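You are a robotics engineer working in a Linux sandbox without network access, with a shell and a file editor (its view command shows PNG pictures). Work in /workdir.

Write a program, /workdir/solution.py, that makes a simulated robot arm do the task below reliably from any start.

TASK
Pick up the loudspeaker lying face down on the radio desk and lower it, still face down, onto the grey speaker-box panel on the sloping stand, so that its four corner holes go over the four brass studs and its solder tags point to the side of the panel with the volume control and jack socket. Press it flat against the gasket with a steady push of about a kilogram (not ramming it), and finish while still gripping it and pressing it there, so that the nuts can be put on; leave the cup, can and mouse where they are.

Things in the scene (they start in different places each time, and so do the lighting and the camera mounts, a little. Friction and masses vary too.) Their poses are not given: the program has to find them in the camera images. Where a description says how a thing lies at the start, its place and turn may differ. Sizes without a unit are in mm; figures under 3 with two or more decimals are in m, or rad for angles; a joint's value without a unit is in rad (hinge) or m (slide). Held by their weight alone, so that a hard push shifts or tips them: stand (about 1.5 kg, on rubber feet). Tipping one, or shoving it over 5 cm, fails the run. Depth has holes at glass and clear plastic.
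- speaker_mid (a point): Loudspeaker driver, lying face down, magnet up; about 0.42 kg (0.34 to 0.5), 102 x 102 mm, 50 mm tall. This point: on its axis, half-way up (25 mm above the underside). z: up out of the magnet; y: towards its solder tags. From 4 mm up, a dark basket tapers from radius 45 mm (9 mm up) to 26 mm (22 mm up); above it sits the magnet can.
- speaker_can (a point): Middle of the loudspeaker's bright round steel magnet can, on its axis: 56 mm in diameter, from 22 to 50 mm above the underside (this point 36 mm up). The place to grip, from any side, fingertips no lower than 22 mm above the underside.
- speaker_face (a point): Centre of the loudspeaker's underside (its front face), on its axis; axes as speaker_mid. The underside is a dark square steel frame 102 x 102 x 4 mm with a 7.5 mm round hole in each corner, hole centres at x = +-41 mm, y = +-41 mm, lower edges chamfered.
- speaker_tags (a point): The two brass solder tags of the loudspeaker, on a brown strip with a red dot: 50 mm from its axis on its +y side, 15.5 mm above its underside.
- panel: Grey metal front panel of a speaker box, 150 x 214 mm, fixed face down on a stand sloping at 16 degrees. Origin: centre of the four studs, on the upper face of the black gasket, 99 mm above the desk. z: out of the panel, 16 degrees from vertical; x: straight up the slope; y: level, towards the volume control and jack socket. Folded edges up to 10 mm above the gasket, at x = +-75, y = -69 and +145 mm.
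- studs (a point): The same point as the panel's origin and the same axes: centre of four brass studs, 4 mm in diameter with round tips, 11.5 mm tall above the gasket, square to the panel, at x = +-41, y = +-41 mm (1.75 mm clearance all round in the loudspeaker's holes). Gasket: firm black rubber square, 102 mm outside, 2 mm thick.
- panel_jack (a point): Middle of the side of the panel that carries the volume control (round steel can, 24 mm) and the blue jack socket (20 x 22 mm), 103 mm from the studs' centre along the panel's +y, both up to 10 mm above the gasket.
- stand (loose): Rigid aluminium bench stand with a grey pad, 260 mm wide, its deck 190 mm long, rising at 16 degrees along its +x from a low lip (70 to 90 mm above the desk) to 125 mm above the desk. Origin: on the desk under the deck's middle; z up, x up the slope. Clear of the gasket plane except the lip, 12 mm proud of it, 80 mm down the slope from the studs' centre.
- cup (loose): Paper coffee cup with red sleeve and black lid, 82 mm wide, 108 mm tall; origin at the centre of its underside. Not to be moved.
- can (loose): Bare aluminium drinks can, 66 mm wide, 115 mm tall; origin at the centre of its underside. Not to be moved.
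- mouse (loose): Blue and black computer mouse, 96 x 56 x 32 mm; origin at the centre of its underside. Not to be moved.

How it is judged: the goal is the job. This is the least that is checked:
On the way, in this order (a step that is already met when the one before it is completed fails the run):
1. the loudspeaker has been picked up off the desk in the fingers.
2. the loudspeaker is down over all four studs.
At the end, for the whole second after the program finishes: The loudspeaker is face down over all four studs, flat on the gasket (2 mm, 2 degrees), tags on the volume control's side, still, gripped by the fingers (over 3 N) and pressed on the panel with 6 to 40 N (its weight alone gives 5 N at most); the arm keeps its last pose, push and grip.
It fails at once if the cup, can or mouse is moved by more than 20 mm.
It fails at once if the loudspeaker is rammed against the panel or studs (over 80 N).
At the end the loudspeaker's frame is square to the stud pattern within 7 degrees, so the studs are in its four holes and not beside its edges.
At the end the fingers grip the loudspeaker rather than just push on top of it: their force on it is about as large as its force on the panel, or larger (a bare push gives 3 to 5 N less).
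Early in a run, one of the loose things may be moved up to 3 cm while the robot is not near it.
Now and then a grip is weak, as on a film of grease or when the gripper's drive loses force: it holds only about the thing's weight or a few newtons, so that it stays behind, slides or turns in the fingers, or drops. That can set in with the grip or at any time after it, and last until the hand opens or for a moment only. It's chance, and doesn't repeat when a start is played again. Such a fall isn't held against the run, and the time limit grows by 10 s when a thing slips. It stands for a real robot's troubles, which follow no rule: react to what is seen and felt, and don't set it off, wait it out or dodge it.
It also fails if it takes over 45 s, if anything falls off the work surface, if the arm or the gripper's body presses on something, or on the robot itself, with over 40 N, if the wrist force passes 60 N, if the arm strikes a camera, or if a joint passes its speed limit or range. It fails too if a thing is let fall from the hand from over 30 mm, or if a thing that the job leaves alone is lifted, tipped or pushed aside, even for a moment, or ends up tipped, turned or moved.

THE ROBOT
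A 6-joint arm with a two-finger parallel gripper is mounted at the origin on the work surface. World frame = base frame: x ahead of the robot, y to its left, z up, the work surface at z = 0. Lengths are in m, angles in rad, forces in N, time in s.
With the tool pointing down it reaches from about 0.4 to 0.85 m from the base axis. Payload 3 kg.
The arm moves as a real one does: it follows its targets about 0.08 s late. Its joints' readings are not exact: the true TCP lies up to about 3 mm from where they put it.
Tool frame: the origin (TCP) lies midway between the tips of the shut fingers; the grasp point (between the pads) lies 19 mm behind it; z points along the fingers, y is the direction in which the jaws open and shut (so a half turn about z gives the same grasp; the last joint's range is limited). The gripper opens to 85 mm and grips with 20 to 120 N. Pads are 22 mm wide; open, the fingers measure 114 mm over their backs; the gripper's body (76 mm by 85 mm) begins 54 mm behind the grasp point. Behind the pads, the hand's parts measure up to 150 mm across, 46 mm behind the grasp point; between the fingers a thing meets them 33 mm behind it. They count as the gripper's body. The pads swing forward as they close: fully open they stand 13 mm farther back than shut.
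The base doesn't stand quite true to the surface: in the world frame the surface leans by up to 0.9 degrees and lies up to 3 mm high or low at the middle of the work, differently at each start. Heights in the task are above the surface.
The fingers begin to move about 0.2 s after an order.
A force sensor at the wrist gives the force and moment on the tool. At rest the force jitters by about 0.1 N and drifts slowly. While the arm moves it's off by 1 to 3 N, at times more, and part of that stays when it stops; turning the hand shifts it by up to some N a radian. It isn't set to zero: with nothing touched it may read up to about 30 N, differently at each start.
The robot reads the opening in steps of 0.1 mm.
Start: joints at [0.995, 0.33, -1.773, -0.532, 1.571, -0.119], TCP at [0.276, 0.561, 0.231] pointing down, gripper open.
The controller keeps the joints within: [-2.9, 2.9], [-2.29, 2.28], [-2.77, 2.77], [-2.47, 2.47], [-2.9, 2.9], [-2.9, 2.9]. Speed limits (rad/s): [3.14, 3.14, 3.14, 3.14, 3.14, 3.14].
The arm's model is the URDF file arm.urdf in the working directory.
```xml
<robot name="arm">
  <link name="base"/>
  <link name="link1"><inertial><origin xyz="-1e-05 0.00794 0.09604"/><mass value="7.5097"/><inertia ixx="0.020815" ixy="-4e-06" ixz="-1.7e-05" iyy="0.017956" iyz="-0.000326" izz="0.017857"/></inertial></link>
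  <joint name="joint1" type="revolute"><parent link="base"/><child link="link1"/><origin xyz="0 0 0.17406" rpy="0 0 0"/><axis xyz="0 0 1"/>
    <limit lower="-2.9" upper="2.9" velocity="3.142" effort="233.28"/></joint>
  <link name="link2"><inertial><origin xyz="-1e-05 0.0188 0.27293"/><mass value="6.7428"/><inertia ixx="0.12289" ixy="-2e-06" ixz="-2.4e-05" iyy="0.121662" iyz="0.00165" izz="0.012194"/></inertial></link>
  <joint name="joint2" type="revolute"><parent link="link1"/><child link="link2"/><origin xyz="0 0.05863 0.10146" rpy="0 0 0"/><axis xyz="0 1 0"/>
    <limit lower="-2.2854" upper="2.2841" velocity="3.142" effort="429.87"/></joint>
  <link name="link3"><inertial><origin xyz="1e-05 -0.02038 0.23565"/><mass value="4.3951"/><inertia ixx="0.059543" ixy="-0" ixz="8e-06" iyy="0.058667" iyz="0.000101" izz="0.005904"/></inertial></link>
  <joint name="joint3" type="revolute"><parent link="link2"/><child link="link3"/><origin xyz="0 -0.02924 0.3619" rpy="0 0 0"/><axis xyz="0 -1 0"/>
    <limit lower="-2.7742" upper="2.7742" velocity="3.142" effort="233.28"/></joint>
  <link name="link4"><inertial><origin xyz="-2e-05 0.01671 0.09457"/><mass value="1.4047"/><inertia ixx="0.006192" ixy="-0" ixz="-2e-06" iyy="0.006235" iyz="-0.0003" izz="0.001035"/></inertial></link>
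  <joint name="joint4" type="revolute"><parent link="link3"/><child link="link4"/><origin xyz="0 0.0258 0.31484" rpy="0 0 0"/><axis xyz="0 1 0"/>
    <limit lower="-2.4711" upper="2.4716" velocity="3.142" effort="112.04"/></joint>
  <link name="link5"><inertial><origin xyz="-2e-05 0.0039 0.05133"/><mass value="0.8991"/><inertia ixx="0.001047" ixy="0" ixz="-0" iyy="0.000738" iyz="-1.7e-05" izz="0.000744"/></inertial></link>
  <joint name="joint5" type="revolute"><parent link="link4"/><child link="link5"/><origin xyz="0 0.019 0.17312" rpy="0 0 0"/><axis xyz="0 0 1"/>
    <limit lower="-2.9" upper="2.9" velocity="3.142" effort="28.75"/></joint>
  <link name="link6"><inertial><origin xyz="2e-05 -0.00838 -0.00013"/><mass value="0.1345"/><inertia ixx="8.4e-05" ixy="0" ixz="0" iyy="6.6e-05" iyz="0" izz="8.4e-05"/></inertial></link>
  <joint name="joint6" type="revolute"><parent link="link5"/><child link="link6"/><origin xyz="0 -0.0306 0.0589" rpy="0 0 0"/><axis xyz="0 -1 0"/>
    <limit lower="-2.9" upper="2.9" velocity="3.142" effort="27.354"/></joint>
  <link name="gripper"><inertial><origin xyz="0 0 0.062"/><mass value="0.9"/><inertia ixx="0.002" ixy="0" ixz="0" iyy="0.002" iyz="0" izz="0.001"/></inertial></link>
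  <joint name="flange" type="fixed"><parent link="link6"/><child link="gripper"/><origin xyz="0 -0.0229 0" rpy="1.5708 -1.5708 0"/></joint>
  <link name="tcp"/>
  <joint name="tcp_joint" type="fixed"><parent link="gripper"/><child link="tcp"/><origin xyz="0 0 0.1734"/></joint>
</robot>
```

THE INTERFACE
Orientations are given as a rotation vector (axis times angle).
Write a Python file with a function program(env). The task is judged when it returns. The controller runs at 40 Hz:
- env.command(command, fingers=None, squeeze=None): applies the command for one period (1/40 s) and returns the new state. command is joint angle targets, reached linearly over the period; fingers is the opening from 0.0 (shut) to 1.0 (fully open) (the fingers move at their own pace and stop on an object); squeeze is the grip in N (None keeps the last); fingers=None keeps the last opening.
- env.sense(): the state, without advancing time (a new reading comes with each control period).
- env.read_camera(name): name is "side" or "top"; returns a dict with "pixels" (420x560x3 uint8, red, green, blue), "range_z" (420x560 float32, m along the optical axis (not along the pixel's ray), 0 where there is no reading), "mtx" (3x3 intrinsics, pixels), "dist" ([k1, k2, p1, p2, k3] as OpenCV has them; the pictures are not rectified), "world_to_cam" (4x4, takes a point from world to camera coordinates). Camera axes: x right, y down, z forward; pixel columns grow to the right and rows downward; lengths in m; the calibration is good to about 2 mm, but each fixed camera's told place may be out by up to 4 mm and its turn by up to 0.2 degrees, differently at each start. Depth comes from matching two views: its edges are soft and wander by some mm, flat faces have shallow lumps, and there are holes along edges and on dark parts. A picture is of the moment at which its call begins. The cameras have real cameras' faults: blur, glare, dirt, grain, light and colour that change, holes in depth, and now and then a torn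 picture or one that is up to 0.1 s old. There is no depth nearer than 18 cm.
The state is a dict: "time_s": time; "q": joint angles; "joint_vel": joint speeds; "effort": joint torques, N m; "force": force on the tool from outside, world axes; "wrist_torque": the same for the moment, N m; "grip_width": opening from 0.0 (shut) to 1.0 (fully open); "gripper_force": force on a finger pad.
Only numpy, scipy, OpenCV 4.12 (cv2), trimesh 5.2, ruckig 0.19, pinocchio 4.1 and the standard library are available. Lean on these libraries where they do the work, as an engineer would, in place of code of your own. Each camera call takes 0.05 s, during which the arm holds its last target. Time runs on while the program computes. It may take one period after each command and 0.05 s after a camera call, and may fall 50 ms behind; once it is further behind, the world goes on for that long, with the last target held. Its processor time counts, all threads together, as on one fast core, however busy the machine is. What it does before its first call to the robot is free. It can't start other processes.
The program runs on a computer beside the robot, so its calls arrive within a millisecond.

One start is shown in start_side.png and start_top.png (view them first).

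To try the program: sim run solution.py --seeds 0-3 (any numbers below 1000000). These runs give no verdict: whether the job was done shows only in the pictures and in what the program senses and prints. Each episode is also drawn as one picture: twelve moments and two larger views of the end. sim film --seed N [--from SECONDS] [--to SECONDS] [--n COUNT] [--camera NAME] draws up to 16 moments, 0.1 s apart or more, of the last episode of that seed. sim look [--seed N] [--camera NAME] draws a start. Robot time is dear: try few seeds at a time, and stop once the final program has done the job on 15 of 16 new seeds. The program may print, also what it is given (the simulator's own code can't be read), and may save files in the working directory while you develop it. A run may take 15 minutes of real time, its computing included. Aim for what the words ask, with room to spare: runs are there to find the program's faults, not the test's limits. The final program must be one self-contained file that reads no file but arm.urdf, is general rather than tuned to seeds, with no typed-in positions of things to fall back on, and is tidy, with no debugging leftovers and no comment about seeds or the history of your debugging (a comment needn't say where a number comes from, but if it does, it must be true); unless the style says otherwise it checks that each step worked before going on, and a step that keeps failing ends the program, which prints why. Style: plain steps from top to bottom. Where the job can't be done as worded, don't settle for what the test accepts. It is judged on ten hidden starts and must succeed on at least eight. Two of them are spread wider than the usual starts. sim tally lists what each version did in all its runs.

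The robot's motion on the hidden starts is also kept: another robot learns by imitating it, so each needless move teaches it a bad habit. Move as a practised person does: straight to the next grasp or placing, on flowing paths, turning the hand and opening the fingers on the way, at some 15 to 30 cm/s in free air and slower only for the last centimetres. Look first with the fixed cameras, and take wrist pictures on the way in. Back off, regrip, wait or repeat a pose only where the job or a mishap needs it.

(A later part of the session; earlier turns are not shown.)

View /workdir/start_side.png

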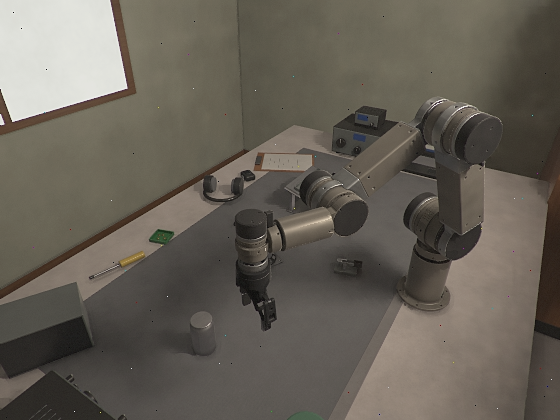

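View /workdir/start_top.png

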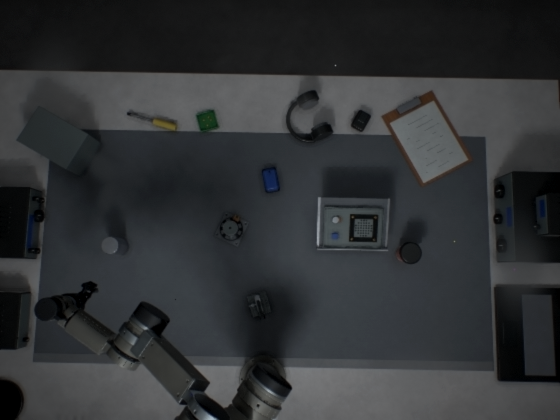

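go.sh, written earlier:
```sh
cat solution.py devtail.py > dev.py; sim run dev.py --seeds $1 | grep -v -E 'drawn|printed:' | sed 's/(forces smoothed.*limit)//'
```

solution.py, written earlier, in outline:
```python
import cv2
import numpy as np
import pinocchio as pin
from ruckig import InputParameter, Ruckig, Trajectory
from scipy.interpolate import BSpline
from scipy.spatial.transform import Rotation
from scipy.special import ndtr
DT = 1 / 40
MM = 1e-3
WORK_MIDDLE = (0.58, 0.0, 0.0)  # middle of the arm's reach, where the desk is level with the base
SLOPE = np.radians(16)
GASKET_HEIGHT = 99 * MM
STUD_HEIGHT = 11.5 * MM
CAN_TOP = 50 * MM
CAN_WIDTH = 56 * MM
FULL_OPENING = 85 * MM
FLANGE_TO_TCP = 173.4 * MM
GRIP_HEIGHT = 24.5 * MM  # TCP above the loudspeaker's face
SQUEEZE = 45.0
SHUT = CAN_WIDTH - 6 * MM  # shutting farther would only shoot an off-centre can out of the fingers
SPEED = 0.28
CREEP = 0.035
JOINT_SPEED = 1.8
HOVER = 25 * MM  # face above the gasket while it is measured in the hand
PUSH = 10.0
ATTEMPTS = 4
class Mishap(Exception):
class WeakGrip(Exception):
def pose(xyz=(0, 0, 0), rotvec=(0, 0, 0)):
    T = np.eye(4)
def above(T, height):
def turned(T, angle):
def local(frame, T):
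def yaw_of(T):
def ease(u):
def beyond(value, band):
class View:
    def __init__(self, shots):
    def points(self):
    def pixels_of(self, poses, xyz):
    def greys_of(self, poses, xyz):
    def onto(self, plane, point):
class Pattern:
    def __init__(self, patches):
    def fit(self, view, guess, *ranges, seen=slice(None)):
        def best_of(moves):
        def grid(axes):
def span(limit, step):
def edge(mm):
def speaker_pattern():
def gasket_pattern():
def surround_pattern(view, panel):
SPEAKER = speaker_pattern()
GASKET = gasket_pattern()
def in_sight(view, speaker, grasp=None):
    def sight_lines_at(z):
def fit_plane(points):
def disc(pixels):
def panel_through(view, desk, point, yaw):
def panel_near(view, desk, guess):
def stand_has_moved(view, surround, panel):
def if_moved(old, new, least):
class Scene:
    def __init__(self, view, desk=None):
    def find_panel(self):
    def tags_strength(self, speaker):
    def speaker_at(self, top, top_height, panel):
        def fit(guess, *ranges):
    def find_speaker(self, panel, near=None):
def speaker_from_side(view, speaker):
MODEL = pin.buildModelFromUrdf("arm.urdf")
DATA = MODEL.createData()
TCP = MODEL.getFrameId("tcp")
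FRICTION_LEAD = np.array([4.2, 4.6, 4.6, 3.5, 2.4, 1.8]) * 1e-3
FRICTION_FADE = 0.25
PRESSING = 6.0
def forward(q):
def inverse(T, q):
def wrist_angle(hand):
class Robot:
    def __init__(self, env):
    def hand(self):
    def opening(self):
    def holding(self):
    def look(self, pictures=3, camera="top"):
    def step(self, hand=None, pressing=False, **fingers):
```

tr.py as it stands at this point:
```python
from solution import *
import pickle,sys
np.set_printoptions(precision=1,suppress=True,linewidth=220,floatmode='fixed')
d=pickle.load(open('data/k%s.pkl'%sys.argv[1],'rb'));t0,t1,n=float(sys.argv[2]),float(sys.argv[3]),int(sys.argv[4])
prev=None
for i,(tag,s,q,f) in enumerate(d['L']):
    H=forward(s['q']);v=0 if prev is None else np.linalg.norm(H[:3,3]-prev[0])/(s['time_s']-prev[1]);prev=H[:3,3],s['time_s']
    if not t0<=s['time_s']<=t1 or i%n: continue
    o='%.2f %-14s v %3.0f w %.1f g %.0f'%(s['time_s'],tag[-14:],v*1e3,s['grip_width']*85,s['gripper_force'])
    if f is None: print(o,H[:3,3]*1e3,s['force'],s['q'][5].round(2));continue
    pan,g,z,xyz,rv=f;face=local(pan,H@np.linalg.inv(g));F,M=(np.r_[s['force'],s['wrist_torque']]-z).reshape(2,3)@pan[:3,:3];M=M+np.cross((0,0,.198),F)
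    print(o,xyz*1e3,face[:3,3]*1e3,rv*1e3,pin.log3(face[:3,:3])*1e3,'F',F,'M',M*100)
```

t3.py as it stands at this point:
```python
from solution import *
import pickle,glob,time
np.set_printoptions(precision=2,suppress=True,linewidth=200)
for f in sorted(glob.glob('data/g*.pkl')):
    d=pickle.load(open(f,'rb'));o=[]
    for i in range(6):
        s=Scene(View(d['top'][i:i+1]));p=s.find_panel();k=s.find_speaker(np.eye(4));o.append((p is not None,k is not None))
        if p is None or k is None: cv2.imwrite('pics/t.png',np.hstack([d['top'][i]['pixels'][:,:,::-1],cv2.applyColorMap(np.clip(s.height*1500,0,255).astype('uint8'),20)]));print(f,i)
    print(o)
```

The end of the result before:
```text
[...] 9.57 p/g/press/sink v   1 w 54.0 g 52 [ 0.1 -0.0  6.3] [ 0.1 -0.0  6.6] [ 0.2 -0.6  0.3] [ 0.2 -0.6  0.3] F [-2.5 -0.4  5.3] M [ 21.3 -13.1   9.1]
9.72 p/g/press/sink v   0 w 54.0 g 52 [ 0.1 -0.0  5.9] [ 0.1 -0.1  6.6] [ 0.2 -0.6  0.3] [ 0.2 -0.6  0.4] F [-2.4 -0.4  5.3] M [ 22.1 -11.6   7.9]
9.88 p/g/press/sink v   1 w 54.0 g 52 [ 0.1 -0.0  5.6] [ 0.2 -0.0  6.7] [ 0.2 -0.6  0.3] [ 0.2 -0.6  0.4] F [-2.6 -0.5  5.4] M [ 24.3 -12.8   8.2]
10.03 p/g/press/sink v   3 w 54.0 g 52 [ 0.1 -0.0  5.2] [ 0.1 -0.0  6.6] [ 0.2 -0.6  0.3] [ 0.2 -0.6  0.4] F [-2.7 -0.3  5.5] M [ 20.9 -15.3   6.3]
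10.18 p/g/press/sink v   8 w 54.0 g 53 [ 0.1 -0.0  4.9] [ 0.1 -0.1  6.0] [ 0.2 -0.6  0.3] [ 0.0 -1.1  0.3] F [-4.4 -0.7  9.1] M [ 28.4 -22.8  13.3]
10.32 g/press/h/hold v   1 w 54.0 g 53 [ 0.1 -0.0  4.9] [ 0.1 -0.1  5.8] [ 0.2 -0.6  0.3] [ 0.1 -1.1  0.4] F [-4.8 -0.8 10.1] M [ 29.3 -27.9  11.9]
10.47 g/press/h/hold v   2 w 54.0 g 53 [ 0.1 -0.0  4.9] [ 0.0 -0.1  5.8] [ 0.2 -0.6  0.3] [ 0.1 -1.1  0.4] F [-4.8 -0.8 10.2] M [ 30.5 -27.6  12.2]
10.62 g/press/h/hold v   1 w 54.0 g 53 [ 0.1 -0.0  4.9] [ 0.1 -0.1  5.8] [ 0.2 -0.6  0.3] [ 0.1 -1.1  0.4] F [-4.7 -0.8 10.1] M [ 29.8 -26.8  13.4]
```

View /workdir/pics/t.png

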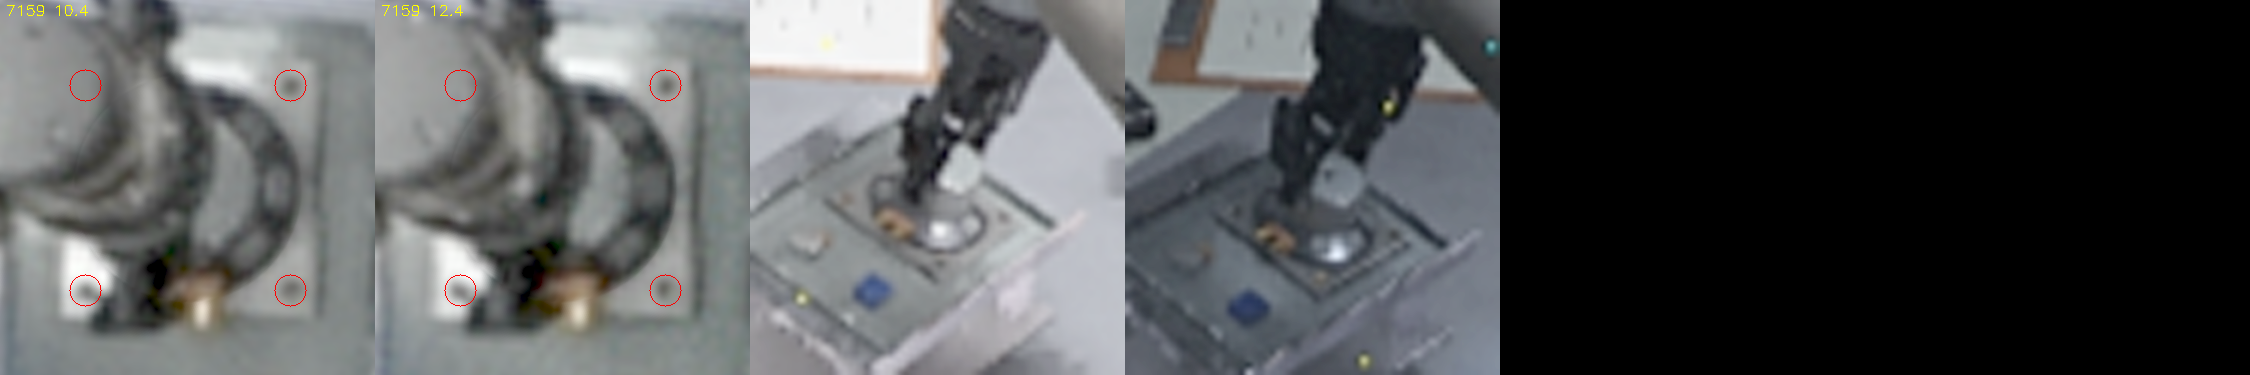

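```bash
cd /workdir && python - <<'E'
import ast,re
s=open('solution.py').read();t=ast.parse(s)
names={n.name for n in ast.walk(t) if isinstance(n,(ast.FunctionDef,ast.ClassDef))}|{x.id for n in t.body if isinstance(n,ast.Assign) for x in n.targets if isinstance(x,ast.Name)}
print([n for n in names if len(re.findall(r'\b'+n+r'\b',s))<2], max(map(len,s.splitlines())), len(s.splitlines()))
E
sed -n '383,462p;696,740p' solution.py; md5sum solution.py; sh go.sh 40-47
```

```text
[] 115 885
MODEL = pin.buildModelFromUrdf("arm.urdf")
DATA = MODEL.createData()
TCP = MODEL.getFrameId("tcp")

# A joint that reverses sticks until its servo has wound through the friction. A fading lead
# on the target, of this size (rad) and time constant (s), does most of that at once.
# Against a contact force above PRESSING the servos wind no further and act as springs.
FRICTION_LEAD = np.array([4.2, 4.6, 4.6, 3.5, 2.4, 1.8]) * 1e-3
FRICTION_FADE = 0.25
PRESSING = 6.0


def forward(q):
    pin.framesForwardKinematics(MODEL, DATA, q)
    return DATA.oMf[TCP].homogeneous.copy()


def inverse(T, q):
    for _ in range(30):
        now = forward(q)
        error = np.r_[T[:3, 3] - now[:3, 3], pin.log3(T[:3, :3] @ now[:3, :3].T)]
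        if abs(error).max() < 1e-6:
            return q
        J = pin.computeFrameJacobian(MODEL, DATA, q, TCP, pin.LOCAL_WORLD_ALIGNED)
        q = q + np.linalg.solve(J.T @ J + 1e-6 * np.eye(6), J.T @ error)
    raise Mishap("the pose is out of reach")


def wrist_angle(hand):
    """Roughly the last joint's angle for a hand that points down, within half a turn of 0."""
    first_joint = np.arctan2(hand[1, 3], hand[0, 3]) - 0.12  # the hand is offset from the arm's plane
    return (first_joint - yaw_of(hand)) % (2 * np.pi) - np.pi


class Robot:
    def __init__(self, env):
        self.env = env
        self.state = env.sense()
        self.target = self.state["q"].copy()
        self.wound = np.zeros(6)

    @property
    def hand(self):
        return forward(self.state["q"])

    @property
    def opening(self):
        return self.state["grip_width"] * FULL_OPENING

    @property
    def holding(self):
        return SHUT + 2 * MM < self.opening < CAN_WIDTH + 4 * MM

    def look(self, pictures=3, camera="top"):
        return View([self.env.read_camera(camera) for _ in range(pictures)])

    def step(self, hand=None, pressing=False, **fingers):
        """One control period towards the pose, or staying on the last one."""
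        if hand is not None:
            q = inverse(hand, self.target)
            if (q < MODEL.lowerPositionLimit + 0.02).any() or (q > MODEL.upperPositionLimit - 0.02).any():
                raise Mishap("a joint is at the end of its range")
            self.target = q
        lead = FRICTION_LEAD * np.tanh((self.target - self.state["q"]) / 3e-4) - self.wound
        if not pressing:
            self.wound += lead * DT / FRICTION_FADE
        self.state = self.env.command(self.target + lead, **fingers)

    def wait(self, seconds, **fingers):
        for _ in range(round(seconds / DT)):
            self.step(**fingers)

    def hold(self, seconds):
        """Keep one fixed command, as the arm will once the program has ended. It unwinds the
        servos most of the way, so that no joint is left on the point of slipping."""
        for _ in range(round(seconds / DT)):
            self.state = self.env.command(self.target - 0.75 * self.wound)

    def plan(self, via, goal, slow_for=0.0):
        """Hand poses, one a period, on a smooth curve drawn by the via points. The hand turns
            if self.over_studs:
                return
            self.lift()
        raise Mishap("the holes did not find the studs")

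    def press(self):
        """Ease on until the push is reached, stop, and see that it holds and that the face lies flat."""
        for _ in range(3):
            for _ in range(round(3 / DT)):
                if self.contact()[0][2] > 0.92 * PUSH:
                    break
                if self.height < self.free_height - 3 * MM:
                    raise WeakGrip
                self.sink(4 * MM, 1.2 * PUSH)
            self.robot.target = self.robot.state["q"].copy()
            self.robot.hold(0.2)
            first = self.contact()[0][2]
            self.robot.hold(0.3)
            self.aim_here()
            force, moment = self.contact()

            # The pads keep the can upright, except that it can swivel about the line between them.
            swivelled = abs(moment @ self.grasp[:3, 1]) > 40 * MM * force[2]
            if self.robot.state["gripper_force"] < 0.5 * SQUEEZE or force[2] > 2.2 * PUSH:
                break
            if force[2] > max(0.85 * PUSH, first - 0.7):
                if swivelled:
                    break
                return force[2]
        raise WeakGrip

    def regrip(self):
        """Let the loudspeaker settle where it is, and take hold of it afresh."""
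        robot, down = self.robot, self.over_studs
        robot.wait(0.45, fingers=0.9)
        self.grasp = pose((0, 0, GRIP_HEIGHT - self.grasp[2, 3])) @ self.grasp
        height = 1 * MM if down else STUD_HEIGHT / 2  # in doubt, a grip that suits both heights
        face = pose((*self.face[:2, 3], height), (0, 0, yaw_of(self.face)))
        robot.follow(robot.plan([], self.panel @ face @ self.grasp))
        shut_fingers(robot)
        self.rests_at(0.0 if down else STUD_HEIGHT)
        self.lift()  # the closing pads have pushed it down
        self.tare()


312cdcdb8f0571c4ceff326dd205542c  solution.py
seed 40: ran (16.59 s, 0.12 s of it while the program computed)
  peaks : {'wrist_N': 18.57, 'joint_speed': 0.46}
      2.04 speaker_at [551.8 243.4  -1.5] yaw -102.9 0.76 tilt 1.0
      2.79 side [6.5 3.3] along -1.4
      4.27 panel [ 539.6 -198.   101.2] yaw -12.6 0.98
      7.52 measure [-0.3  0.  25.1] yaw -0.1 -> [-16.3  -5.4  25.1] yaw 0.1 0.85
      11.12 press raised; score 0.85
    The can gives in the fingers; taking hold afresh.
      12.87 lift None [0.1 0.4 3.2] yaw -0.0 tilt [0. 0.] F [ 0.1 -0.1 -0. ] cop [ 8.5 28.5] w 54.3 g 48
      12.97 regrip None [-0.   0.5  4.1] yaw -0.0 tilt [0. 0.] F [0.  0.1 0.1] cop [  0.4 -10.9] w 54.3 g 48
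      14.24 press 11.08627385531521 [0.4 0.1 0.1] yaw 0.1 tilt [-0.  -0.1] F [-6.1  2.1 11.1] cop [22.2  3. ] w 54.3 g 49
      after: Fz [11.1 11.  11.3 11.1 11.  11.1 11.1 11.  11.  11.1]  [0.3 0.1 0.1] yaw 0.1 tilt [-0.  -0.1] F [-6.1  2.2 11.1] cop [22.1 -0.7] w 54.3 g 49
      key 3228
seed 41: ran (19.39 s, 0.24 s of it while the program computed)
  peaks : {'wrist_N': 14.87, 'joint_speed': 0.52}
      2.76 speaker_at [ 581.9 -159.4    1.7] yaw 155.1 0.89 tilt 0.6
      3.53 side [ 3.6 -7.7] along -8.5
      5.01 panel [571.4 149.3  97.4] yaw 9.4 0.99
    Mishap: the loudspeaker slipped out of the fingers.
      7.36 panel [571.5 149.3  97.4] yaw 9.4 0.99
      7.36 speaker_at [ 582.4 -155.3    1.7] yaw 155.6 0.92 tilt 0.6
      8.14 speaker_at [ 582.4 -155.3    1.7] yaw 155.6 0.91 tilt 0.6
      8.94 side [ 2.6 -3.8] along -4.6
      10.42 panel [571.5 149.3  97.4] yaw 9.4 0.99
      13.67 measure [-0.2 -0.2 25.1] yaw 0.1 -> [-7.1  2.5 25.1] yaw -0.1 0.93
      17.04 press 11.24682927770251 [ 0.1  0.1 -1.1] yaw 0.0 tilt [ 0. -0.] F [-4.8 -0.5 11.2] cop [ 38.9 -24.9] w 54.4 g 50
      after: Fz [11.2 11.2 11.2 11.2 11.3 11.2 11.2 11.2 11.3 11.2]  [ 0.   0.1 -1.1] yaw 0.0 tilt [ 0. -0.] F [-4.7 -0.5 11.2] cop [ 39.1 -24.9] w 54.4 g 50
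      key 7951
seed 42: ran (14.29 s, 0.12 s of it while the program computed)
  peaks : {'wrist_N': 21.55, 'joint_speed': 0.25}
      3.17 speaker_at [ 569.4 -283.    -2. ] yaw -91.4 0.87 tilt 0.4
      4.02 side [-22.    8.7] along 17.9
      5.84 panel [650.8 218.1 100.6] yaw 5.6 0.99
      9.09 measure [-0.  -0.5 25.2] yaw 0.0 -> [-2.8 -3.3 25.2] yaw -0.4 0.86
      11.94 press 10.713792052497698 [0.  0.2 1.5] yaw 0.1 tilt [-0. -0.] F [-3.8 -3.  10.7] cop [15.2 40. ] w 54.6 g 49
      after: Fz [10.6 10.6 10.7 10.7 10.6 10.6 10.6 10.6 10.7 10.7]  [0.1 0.2 1.6] yaw 0.1 tilt [-0. -0.] F [-3.8 -3.  10.7] cop [16.4 40.9] w 54.6 g 49
      key 13964
seed 43: ran (13.42 s, 0.12 s of it while the program computed)
  peaks : {'wrist_N': 11.38, 'joint_speed': 0.49}
      3.22 speaker_at [ 509.9 -179.6    0.6] yaw -166.6 0.78 tilt 0.4
      3.97 side [-3.6 -1.9] along -0.1
      5.44 panel [559.4  86.8  98.5] yaw 9.8 0.99
      8.64 measure [-0.2 -0.9 25.1] yaw -0.1 -> [-7.5 -0.2 25.1] yaw -1.4 0.87
      11.07 press 9.825288317006102 [0.7 0.  5.4] yaw -0.3 tilt [-0.  0.] F [-5.7 -1.3  9.8] cop [26.8 35.6] w 54.1 g 52
      after: Fz [9.8 9.8 9.9 9.8 9.7 9.7 9.8 9.8 9.8 9.7]  [ 0.7 -0.   5.4] yaw -0.3 tilt [-0.  0.] F [-5.7 -1.3  9.7] cop [25.5 34. ] w 54.1 g 52
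      key 9011
seed 44: ran (17.58 s, 0.23 s of it while the program computed)
  peaks : {'wrist_N': 14.49, 'joint_speed': 0.37}
      2.38 speaker_at [491.7 -74.7   0.1] yaw 38.6 0.88 tilt 0.8
      3.13 side [-3.3  1. ] along 2.4
      4.58 panel [533.  217.6  96.2] yaw 13.5 0.98
    Mishap: the loudspeaker slipped out of the fingers.
      6.83 panel [532.9 217.5  96.2] yaw 13.5 0.98
      6.83 speaker_at [495.2 -77.6   0.1] yaw 38.9 0.89 tilt 0.8
      7.46 speaker_at [495.1 -77.6   0.1] yaw 38.9 0.89 tilt 0.8
      8.31 side [-1.5  0.8] along 1.4
      9.78 panel [532.9 217.5  96.2] yaw 13.5 0.98
      12.31 measure [-0.3  0.1 25.1] yaw 0.1 -> [ 2.2 -3.7 25.1] yaw 0.5 0.89
      15.23 press 12.010788565865653 [0.1 0.1 1.1] yaw 0.0 tilt [-0.  -0.1] F [-4.8 -3.1 12. ] cop [ 1.2 35.1] w 54.3 g 49
      after: Fz [12.1 12.1 12.1 12.1 12.1 12.1 12.1 12.1 12.2 12. ]  [0.1 0.1 1.1] yaw 0.0 tilt [-0.  -0.1] F [-4.7 -3.3 12. ] cop [-0.8 40. ] w 54.3 g 49
      key 12789
seed 45: ran (13.99 s, 0.09 s of it while the program computed)
  peaks : {'wrist_N': 7.11, 'joint_speed': 0.38}
      3.29 speaker_at [ 573.9 -273.7    0.6] yaw -135.0 0.71 tilt 0.2
      4.12 side [-2.8 10.5] along 10.6
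      5.59 panel [503.9 202.1  98.8] yaw 9.1 0.99
      9.02 measure [-0.2 -0.5 25.1] yaw -0.0 -> [-0.1 -6.2 25.1] yaw -1.0 0.86
      11.64 press 8.598254225105398 [0.1 0.2 2.7] yaw 0.0 tilt [ 0.  -0.1] F [-3.4 -1.5  8.6] cop [16.9 50.7] w 54.4 g 49
      after: Fz [8.6 8.7 8.7 8.7 8.6 8.7 8.8 8.6 8.6 8.7]  [0.1 0.3 2.7] yaw 0.0 tilt [ 0.  -0.1] F [-3.3 -1.6  8.7] cop [10.1 50.8] w 54.4 g 49
      key 8227
seed 46: ran (13.92 s, 0.4 s of it while the program computed)
  peaks : {'wrist_N': 11.71, 'joint_speed': 0.36}
      3.40 speaker_at [ 628.3 -191.3    2.1] yaw -115.0 0.80 tilt 0.6
      4.17 side [4. 3.] along 0.6
      5.65 panel [664.9 187.8  97.4] yaw 3.6 0.98
      8.65 measure [-0.1 -0.8 25.1] yaw -0.1 -> [ 0.  -4.2 25.1] yaw 0.8 0.76
      11.57 press 11.679011290510768 [ 0.2 -0.   1.2] yaw -0.0 tilt [-0. -0.] F [-6.2 -3.3 11.7] cop [14.3 42.1] w 54.4 g 49
      after: Fz [11.6 11.8 11.6 11.7 11.7 11.6 11.7 11.7 11.7 11.7]  [ 0.2 -0.   1.2] yaw -0.0 tilt [-0. -0.] F [-6.3 -3.4 11.7] cop [13. 42.] w 54.4 g 49
      key 7619
seed 47: ran (20.12 s, 0.84 s of it while the program computed)
  peaks : {'wrist_N': 14.62, 'joint_speed': 0.31}
      3.33 speaker_at [ 679.6 -199.2    0.2] yaw -19.6 0.77 tilt 0.2
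      4.12 side [-4.2 -6.6] along -3.4
      5.58 panel [565.  305.4  98.4] yaw -11.3 0.99
    Mishap: the loudspeaker slipped out of the fingers.
      8.32 panel [565.  305.6  98.4] yaw -11.4 0.96
      8.32 speaker_at [ 924.6 -201.7   27.1] yaw -25.4 0.38 tilt 16.0
      8.32 speaker_at [656.7 -94.2   0. ] yaw 18.5 0.87 tilt 0.2
      8.32 speaker_at [528.9 542.3 -18.5] yaw -151.8 0.35 tilt 12.9
      9.47 speaker_at [656.7 -94.2   0. ] yaw 18.5 0.83 tilt 0.2
      10.32 side [-9.4 -5.8] along 0.4
      11.79 panel [565.1 305.3  98.4] yaw -11.3 0.95
      14.74 measure [-0.4  0.  25.1] yaw 0.1 -> [-0.   5.  25.1] yaw -0.3 0.92
      17.77 press 12.555655154242437 [0.2 0.1 0.7] yaw 0.0 tilt [ 0. -0.] F [-3.4 -4.9 12.6] cop [-0.2 28.3] w 54.3 g 50
      after: Fz [12.6 12.6 12.6 12.6 12.5 12.5 12.5 12.6 12.6 12.5]  [0.2 0.  0.7] yaw 0.0 tilt [ 0. -0.] F [-3.4 -4.8 12.5] cop [-3.3 29.8] w 54.3 g 50
      key 13847
8 run
```

```bash
cd /workdir && cat > ends.py <<'E'
from solution import *
import pickle,sys
T=[]
for k in sys.argv[1:]:
    d=pickle.load(open('data/k%s.pkl'%k,'rb'));L=d['L']
    H=above(forward(L[-1][1]['q']),.01);c=d['side'];p=c['mtx']@c['world_to_cam'][:3]@H[:,3];p=p[:2]/p[2]
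    I=cv2.resize(cv2.getRectSubPix(c['pixels'],(60,60),tuple(p)),(420,420),interpolation=cv2.INTER_CUBIC)
    I=cv2.normalize(np.sqrt(I.astype('f4')),None,0,255,cv2.NORM_MINMAX).astype('uint8')[:,:,::-1].copy();cv2.putText(I,k,(5,20),0,.6,(0,255,255));T.append(I)
T+=[T[0]*0]*(-len(T)%4)
cv2.imwrite('pics/t.png',np.vstack([np.hstack(T[i:i+4]) for i in range(0,len(T),4)]))
E
python ends.py 3228 7951 13964 9011 12789 8227 7619 13847; python tr.py 3228 4.3 11.2 6 | cut -c1-190; sim tally | tail -3
```

View /workdir/pics/t.png

```text
4.34 carry/follow   v   1 w 54.6 g 45 [552.9 243.6  23.5] [-7.6  0.8 23.1] 2.09
4.49 carry/follow   v  30 w 54.4 g 48 [553.2 243.7  24.7] [-2.7  2.7  1.0] 2.09
4.64 carry/follow   v 163 w 54.4 g 48 [553.3 243.8  39.4] [-3.8  0.9 -0.3] 2.09
4.79 carry/follow   v 273 w 54.4 g 48 [553.6 242.6  73.5] [-2.4  2.4  0.2] 2.09
4.94 carry/follow   v 270 w 54.4 g 48 [552.7 239.8 114.4] [-3.2  2.8 -0.2] 2.05
5.09 carry/follow   v 262 w 54.4 g 48 [551.5 227.7 152.5] [-2.8  4.0  2.1] 1.94
5.24 carry/follow   v 238 w 54.4 g 48 [549.4 200.7 177.5] [-2.6  2.7  3.2] 1.77
5.39 carry/follow   v 223 w 54.4 g 48 [545.8 168.5 188.8] [-3.7  2.4  2.0] 1.58
5.54 carry/follow   v 211 w 54.4 g 48 [542.6 137.1 195.4] [-3.0  2.9  0.4] 1.39
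5.69 carry/follow   v 205 w 54.4 g 48 [539.5 106.4 199.7] [-4.0  2.6  1.4] 1.18
5.84 carry/follow   v 205 w 54.4 g 48 [536.6  76.0 202.8] [-3.2  3.1  1.0] 0.98
5.99 carry/follow   v 215 w 54.4 g 48 [533.7  44.6 205.2] [-3.5  3.3  1.5] 0.77
6.14 carry/follow   v 220 w 54.4 g 48 [530.7  12.5 206.7] [-3.3  3.0  0.7] 0.56
6.29 carry/follow   v 233 w 54.4 g 48 [527.7 -21.4 208.1] [-3.5  3.0  0.2] 0.35
6.44 carry/follow   v 255 w 54.4 g 48 [524.5 -58.0 208.5] [-2.3  3.0  1.0] 0.15
6.59 carry/follow   v 274 w 54.4 g 48 [521.5 -97.8 208.9] [-3.8  3.0  1.9] -0.04
6.74 carry/follow   v 278 w 54.4 g 48 [ 517.8 -138.8  204.4] [-3.1  1.4  1.7] -0.18
6.89 carry/follow   v 263 w 54.4 g 48 [ 517.3 -177.6  191.5] [-4.2  0.2  1.6] -0.26
7.04 carry/follow   v 143 w 54.4 g 48 [ 520.7 -192.0  168.2] [-3.0  1.3  0.3] -0.28
7.19 carry/follow   v  62 w 54.4 g 48 [ 523.7 -193.8  154.7] [-3.8  1.7  0.6] -0.28
7.34 carry/follow   v  21 w 54.4 g 48 [ 525.9 -194.4  150.1] [-3.3  2.7  0.9] -0.28
7.49 wait           v   4 w 54.4 g 48 [ 526.6 -194.6  149.0] [-3.1  2.5  1.0] -0.28
7.79 line_up/sink   v   1 w 54.4 g 48 [-15.9  -5.5  24.7] [-16.3  -5.3  24.9] [0.0 0.0 2.3] [-0.2  0.7  2.2] F [ 0.0 -0.0  0.1] M [0.2 0.5 0.8]
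7.94 line_up/sink   v  20 w 54.4 g 48 [-13.3  -4.6  22.7] [-14.8  -5.3  23.8] [0.0 0.0 1.9] [-0.2 -0.3  3.0] F [-0.4  0.1  0.1] M [-0.0 -5.3  0.3]
8.09 line_up/sink   v  39 w 54.4 g 48 [-8.5 -2.9 20.7] [-10.2  -4.4  22.4] [0.0 0.0 1.2] [-0.0 -3.4  2.0] F [ 0.2 -0.5  0.6] M [8.5 1.4 0.3]
8.24 line_up/sink   v  36 w 54.4 g 48 [-3.4 -1.2 18.7] [-5.5 -2.0 19.9] [0.0 0.0 0.5] [ 1.2 -1.5  1.2] F [-0.1 -0.1 -0.2] M [ 1.8 -3.9  0.1]
8.39 line_up/sink   v  27 w 54.4 g 48 [-0.3 -0.1 16.7] [-1.4 -0.3 17.8] [0.0 0.0 0.0] [ 0.6 -0.6  0.8] F [-0.1 -0.3 -0.0] M [ 5.0 -4.0  0.6]
8.54 t/g/lower/sink v  23 w 54.4 g 48 [ 0.0  0.0 14.8] [-0.4  0.2 15.3] [0.0 0.0 0.0] [0.9 1.6 0.2] F [ 0.0 -0.3 -0.2] M [ 8.8 -1.2  1.7]
8.69 t/g/lower/sink v  10 w 54.4 g 48 [ 0.0  0.0 13.0] [-0.3  0.1 13.6] [0.0 0.0 0.0] [0.7 1.1 0.2] F [-0.4 -0.4 -0.3] M [ 8.2 -9.6  1.8]
8.84 t/g/lower/sink v  12 w 54.4 g 48 [ 0.0  0.0 11.2] [-0.1 -0.1 12.0] [0.0 0.0 0.0] [0.5 0.5 0.2] F [-0.3 -0.2 -0.2] M [ 5.1 -7.4  0.2]
8.99 t/g/lower/sink v  11 w 54.4 g 48 [0.0 0.0 9.4] [-0.1 -0.2 10.2] [0.0 0.0 0.0] [ 0.4  0.1 -1.0] F [-0.3 -0.2  0.1] M [ 4.1 -7.4  0.3]
9.14 t/g/lower/sink v  11 w 54.4 g 48 [0.0 0.0 7.6] [-0.0 -0.0  8.5] [0.0 0.0 0.0] [-0.2  0.2 -0.2] F [-0.4 -0.1 -0.5] M [ 0.8 -8.2  1.8]
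9.29 t/g/lower/sink v  13 w 54.4 g 48 [0.0 0.0 5.8] [-0.0 -0.1  6.7] [0.0 0.0 0.0] [-0.2  0.1 -0.2] F [-0.5 -0.5  0.1] M [ 12.0 -11.1  -0.2]
9.44 t/g/lower/sink v  12 w 54.4 g 48 [0.0 0.0 4.1] [-0.0 -0.3  4.9] [0.0 0.0 0.0] [-0.3  0.1 -0.2] F [-0.3 -0.4  0.0] M [ 7.1 -6.1  0.7]
9.59 t/g/lower/sink v   8 w 54.4 g 48 [0.0 0.0 2.8] [-0.0  0.1  3.4] [0.0 0.0 0.0] [-0.0  0.1  0.5] F [-0.4 -0.1 -0.1] M [ 4.9 -9.1  1.2]
9.74 t/g/lower/sink v   7 w 54.4 g 48 [0.0 0.0 1.8] [-0.1  0.0  2.3] [0.0 0.0 0.0] [-0.1  0.1  0.5] F [-0.2 -0.3 -0.0] M [10.0 -3.9  1.6]
9.89 t/g/lower/sink v   4 w 54.4 g 48 [0.0 0.0 1.1] [-0.1 -0.0  1.4] [0.0 0.0 0.0] [-0.1  0.1 -0.5] F [-0.3 -0.3  0.1] M [ 5.9 -5.2  0.5]
10.04 t/g/lower/sink v   4 w 54.4 g 48 [0.0 0.0 0.3] [-0.0 -0.1  0.7] [0.0 0.0 0.0] [-0.1  0.0 -0.7] F [-0.1 -0.3 -0.0] M [ 7.6 -2.7 -0.4]
10.19 t/g/lower/sink v   4 w 54.4 g 48 [ 0.0  0.0 -0.4] [-0.0 -0.1 -0.1] [0.0 0.0 0.0] [-0.1  0.0 -0.7] F [-0.2 -0.1  0.1] M [ 2.6 -5.1  1.0]
10.34 t/g/lower/sink v   5 w 54.4 g 48 [ 0.0  0.0 -1.2] [-0.1 -0.2 -0.8] [0.0 0.0 0.0] [-0.1  0.1 -0.7] F [-0.6 -0.2  0.4] M [ 6.9 -7.6  0.9]
10.49 t/g/press/sink v   4 w 54.4 g 49 [-0.0  0.0 -1.8] [-0.0 -0.2 -1.4] [0.0 0.0 0.1] [-0.2 -0.3 -0.7] F [-3.2 -0.9  5.2] M [ 28.1 -20.9  10.5]
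10.64 t/g/press/hold v   5 w 54.4 g 49 [-0.0  0.0 -2.0] [ 0.0 -0.0 -1.7] [0.0 0.0 0.1] [-0.2 -0.4 -0.2] F [-5.0 -4.2 11.4] M [ 50.0 -19.3   9.0]
10.79 t/g/press/hold v   1 w 54.4 g 49 [-0.0  0.0 -2.0] [ 0.0 -0.1 -1.7] [0.0 0.0 0.1] [-0.3 -0.4 -0.2] F [-5.3 -4.0 10.8] M [ 48.6 -29.0   8.2]
10.94 t/g/press/hold v   2 w 54.4 g 49 [-0.0  0.0 -2.0] [ 0.0 -0.0 -1.7] [0.0 0.0 0.1] [-0.2 -0.3 -0.2] F [-5.1 -4.0 10.7] M [ 49.8 -24.5   9.0]
11.09 t/g/press/hold v   2 w 54.4 g 49 [-0.0  0.0 -2.0] [ 0.0 -0.0 -1.7] [0.0 0.0 0.1] [-0.2 -0.3 -0.2] F [-5.1 -4.0 10.8] M [ 49.2 -24.8   8.8]
version 27, dbg.py: 1 runs, on seeds 24; peak wrist force 14 N, highest fall 16 mm, largest shift of a thing to be left alone 0 mm
version 28, dbg.py: 2 runs, on seeds 32-33; peak wrist force 23 N, highest fall 0 mm, largest shift of a thing to be left alone 0 mm
The program as it stands hasn't run.
```

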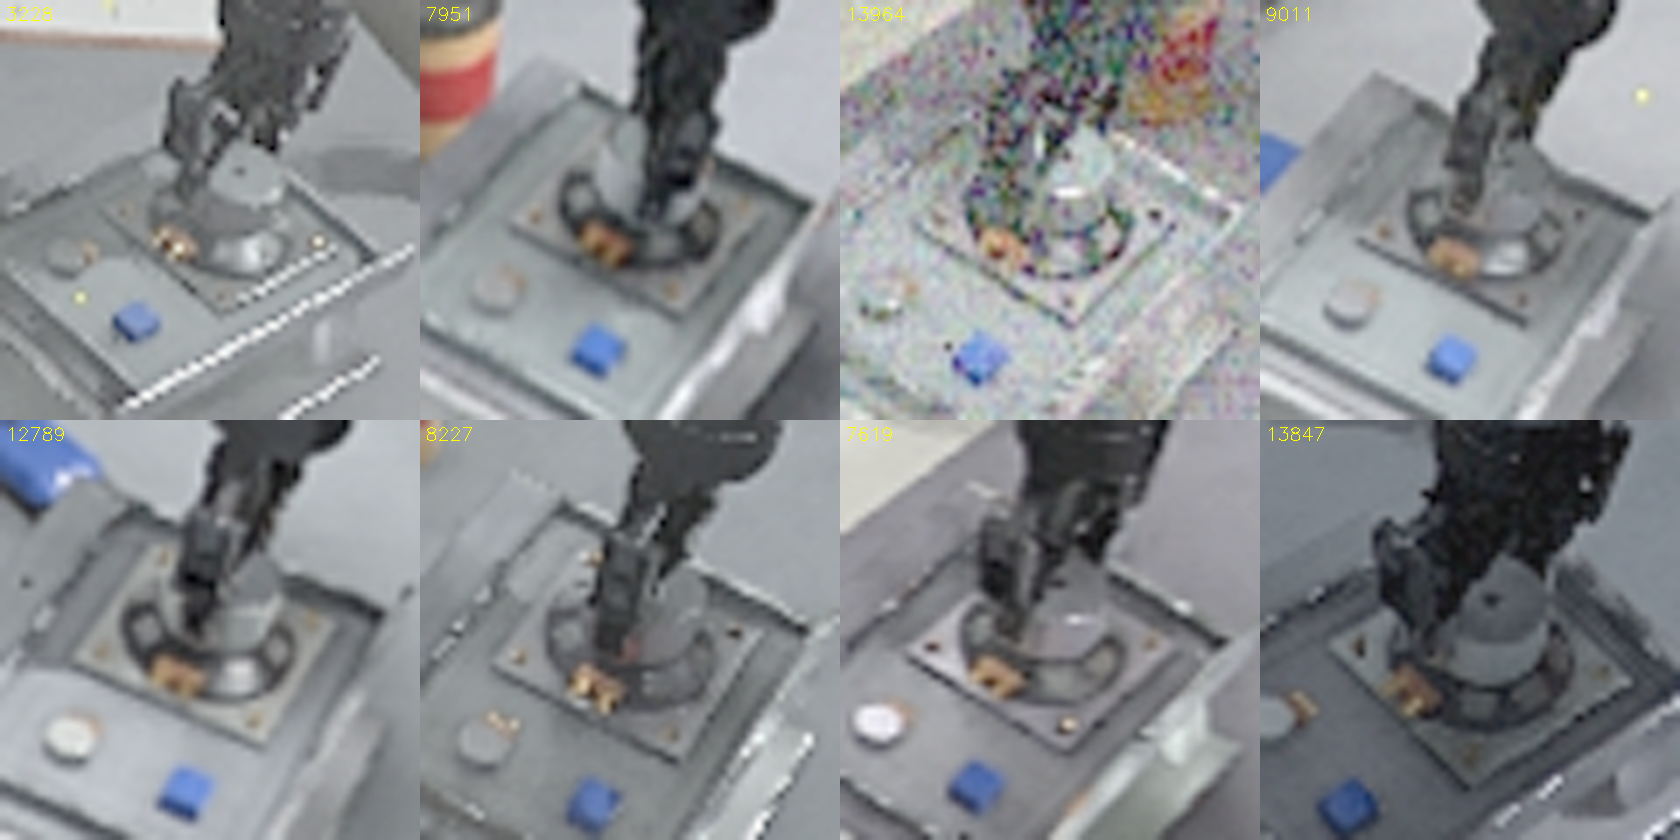

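```bash
cd /workdir && md5sum solution.py; sim run solution.py --seeds 48-55
```

```text
312cdcdb8f0571c4ceff326dd205542c  solution.py
seed 48: ran (12.3 s, 0.15 s of it while the program computed)
  peaks (forces smoothed over 0.04 s; joint_speed as a share of its limit): {'wrist_N': 21.45, 'joint_speed': 0.5}
  printed:
    Done: the loudspeaker is held on the gasket with 11.4 N.
seed 49: ran (13.21 s, 0.13 s of it while the program computed)
  peaks (forces smoothed over 0.04 s; joint_speed as a share of its limit): {'wrist_N': 14.08, 'joint_speed': 0.41}
  printed:
    Done: the loudspeaker is held on the gasket with 9.8 N.
seed 50: ran (18.76 s, 0.83 s of it while the program computed)
  peaks (forces smoothed over 0.04 s; joint_speed as a share of its limit): {'wrist_N': 13.94, 'joint_speed': 0.39}
  printed:
    Mishap: the loudspeaker slipped out of the fingers.
    Done: the loudspeaker is held on the gasket with 10.5 N.
seed 51: ran (11.21 s, 0.33 s of it while the program computed)
  peaks (forces smoothed over 0.04 s; joint_speed as a share of its limit): {'wrist_N': 15.93, 'joint_speed': 0.28}
  printed:
    Done: the loudspeaker is held on the gasket with 11.9 N.
seed 52: ran (17.2 s, 0.23 s of it while the program computed)
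  peaks (forces smoothed over 0.04 s; joint_speed as a share of its limit): {'wrist_N': 19.28, 'joint_speed': 0.49}
  printed:
    Mishap: the loudspeaker slipped out of the fingers.
    Done: the loudspeaker is held on the gasket with 10.4 N.
seed 53: ran (11.53 s, 0.48 s of it while the program computed)
  peaks (forces smoothed over 0.04 s; joint_speed as a share of its limit): {'wrist_N': 16.27, 'joint_speed': 0.28}
  printed:
    Done: the loudspeaker is held on the gasket with 12.1 N.
seed 54: ran (13.69 s, 0.12 s of it while the program computed)
  peaks (forces smoothed over 0.04 s; joint_speed as a share of its limit): {'wrist_N': 15.48, 'joint_speed': 0.44}
  printed:
    Done: the loudspeaker is held on the gasket with 11.0 N.
seed 55: ran (12.59 s, 0.09 s of it while the program computed)
  peaks (forces smoothed over 0.04 s; joint_speed as a share of its limit): {'wrist_N': 13.91, 'joint_speed': 0.48}
  printed:
    Done: the loudspeaker is held on the gasket with 11.4 N.
seed 48 drawn, picture: /workdir/pics/film_100_48.png
seed 49 drawn, picture: /workdir/pics/film_100_49.png
seed 50 drawn, picture: /workdir/pics/film_100_50.png
seed 51 drawn, picture: /workdir/pics/film_100_51.png
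seed 52 drawn, picture: /workdir/pics/film_100_52.png
seed 53 drawn, picture: /workdir/pics/film_100_53.png
seed 54 drawn, picture: /workdir/pics/film_100_54.png
seed 55 drawn, picture: /workdir/pics/film_100_55.png
8 run
```

View /workdir/pics/film_100_50.png

```bash
cd /workdir && sim tally; python -c "
import cv2;print(cv2.imread('pics/film_100_50.png').shape)"
```

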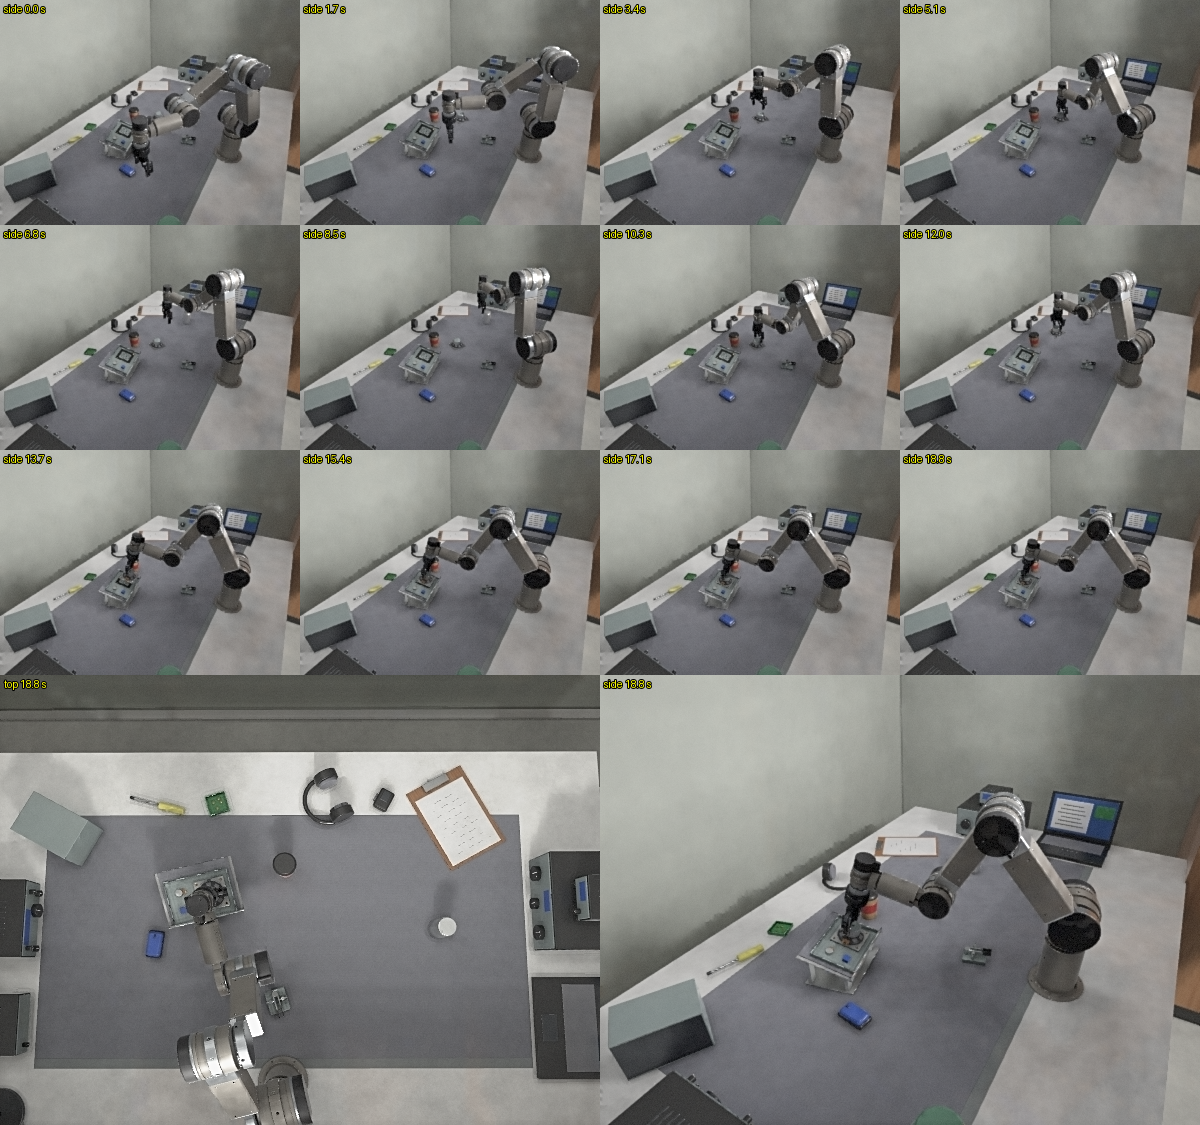

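```text
versions 1-17: 63 runs
version 18, dbg.py: 1 runs, on seeds 27; peak wrist force 17 N, highest fall 0 mm, largest shift of a thing to be left alone 0 mm
version 19, dbg.py: 1 runs, on seeds 28; peak wrist force 18 N, highest fall 0 mm, largest shift of a thing to be left alone 0 mm
version 20, dbg.py: 1 runs, on seeds 29; peak wrist force 18 N, highest fall 0 mm, largest shift of a thing to be left alone 0 mm
version 21, dbg.py: 2 runs, on seeds 28-29; peak wrist force 18 N, highest fall 0 mm, largest shift of a thing to be left alone 0 mm
version 22, dbg.py: 1 runs, on seeds 27; peak wrist force 22 N, highest fall 0 mm, largest shift of a thing to be left alone 0 mm
version 23, dbg.py: 2 runs, on seeds 24-25; peak wrist force 17 N, highest fall 18 mm, largest shift of a thing to be left alone 0 mm
version 24, dbg.py: 1 runs, on seeds 28; peak wrist force 18 N, highest fall 0 mm, largest shift of a thing to be left alone 0 mm
version 25, dev.py: 6 runs, on seeds 30-35; peak wrist force 19 N, highest fall 0 mm, largest shift of a thing to be left alone 0 mm
version 26, dev.py: 11 runs, on seeds 16-17,32,40-47; peak wrist force 22 N, highest fall 90 mm, largest shift of a thing to be left alone 0 mm
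version 27, dbg.py: 1 runs, on seeds 24; peak wrist force 14 N, highest fall 16 mm, largest shift of a thing to be left alone 0 mm
version 28, dbg.py: 2 runs, on seeds 32-33; peak wrist force 23 N, highest fall 0 mm, largest shift of a thing to be left alone 0 mm
version 29, solution.py as it stands: 8 runs, on seeds 48-55; peak wrist force 21 N, highest fall 0 mm, largest shift of a thing to be left alone 0 mm
(1125, 1200, 3)
```

```bash
cd /workdir && python - <<'E'
import cv2,numpy as np
T=[]
for s in range(48,56):
    I=cv2.imread(f'pics/film_100_{s}.png')[675:,600:]
    T.append(I[130:380,150:450].copy())
cv2.imwrite('pics/t.png',cv2.resize(np.vstack([np.hstack(T[:4]),np.hstack(T[4:])]),None,fx=1.6,fy=1.6,interpolation=cv2.INTER_CUBIC))
E
```

View /workdir/pics/t.png

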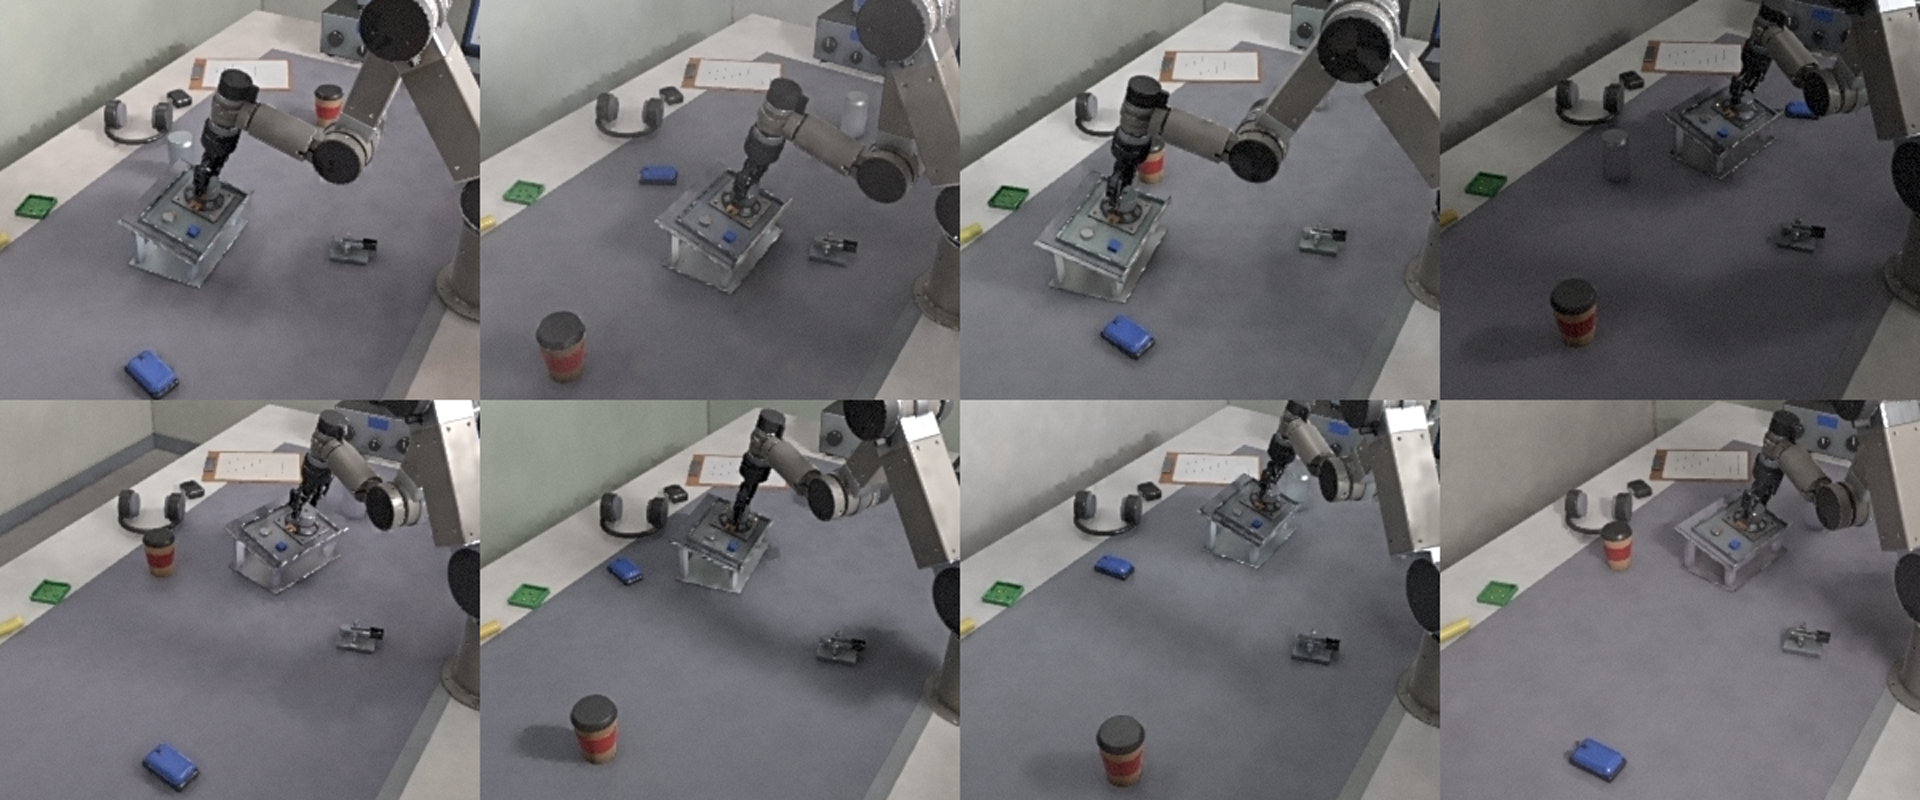

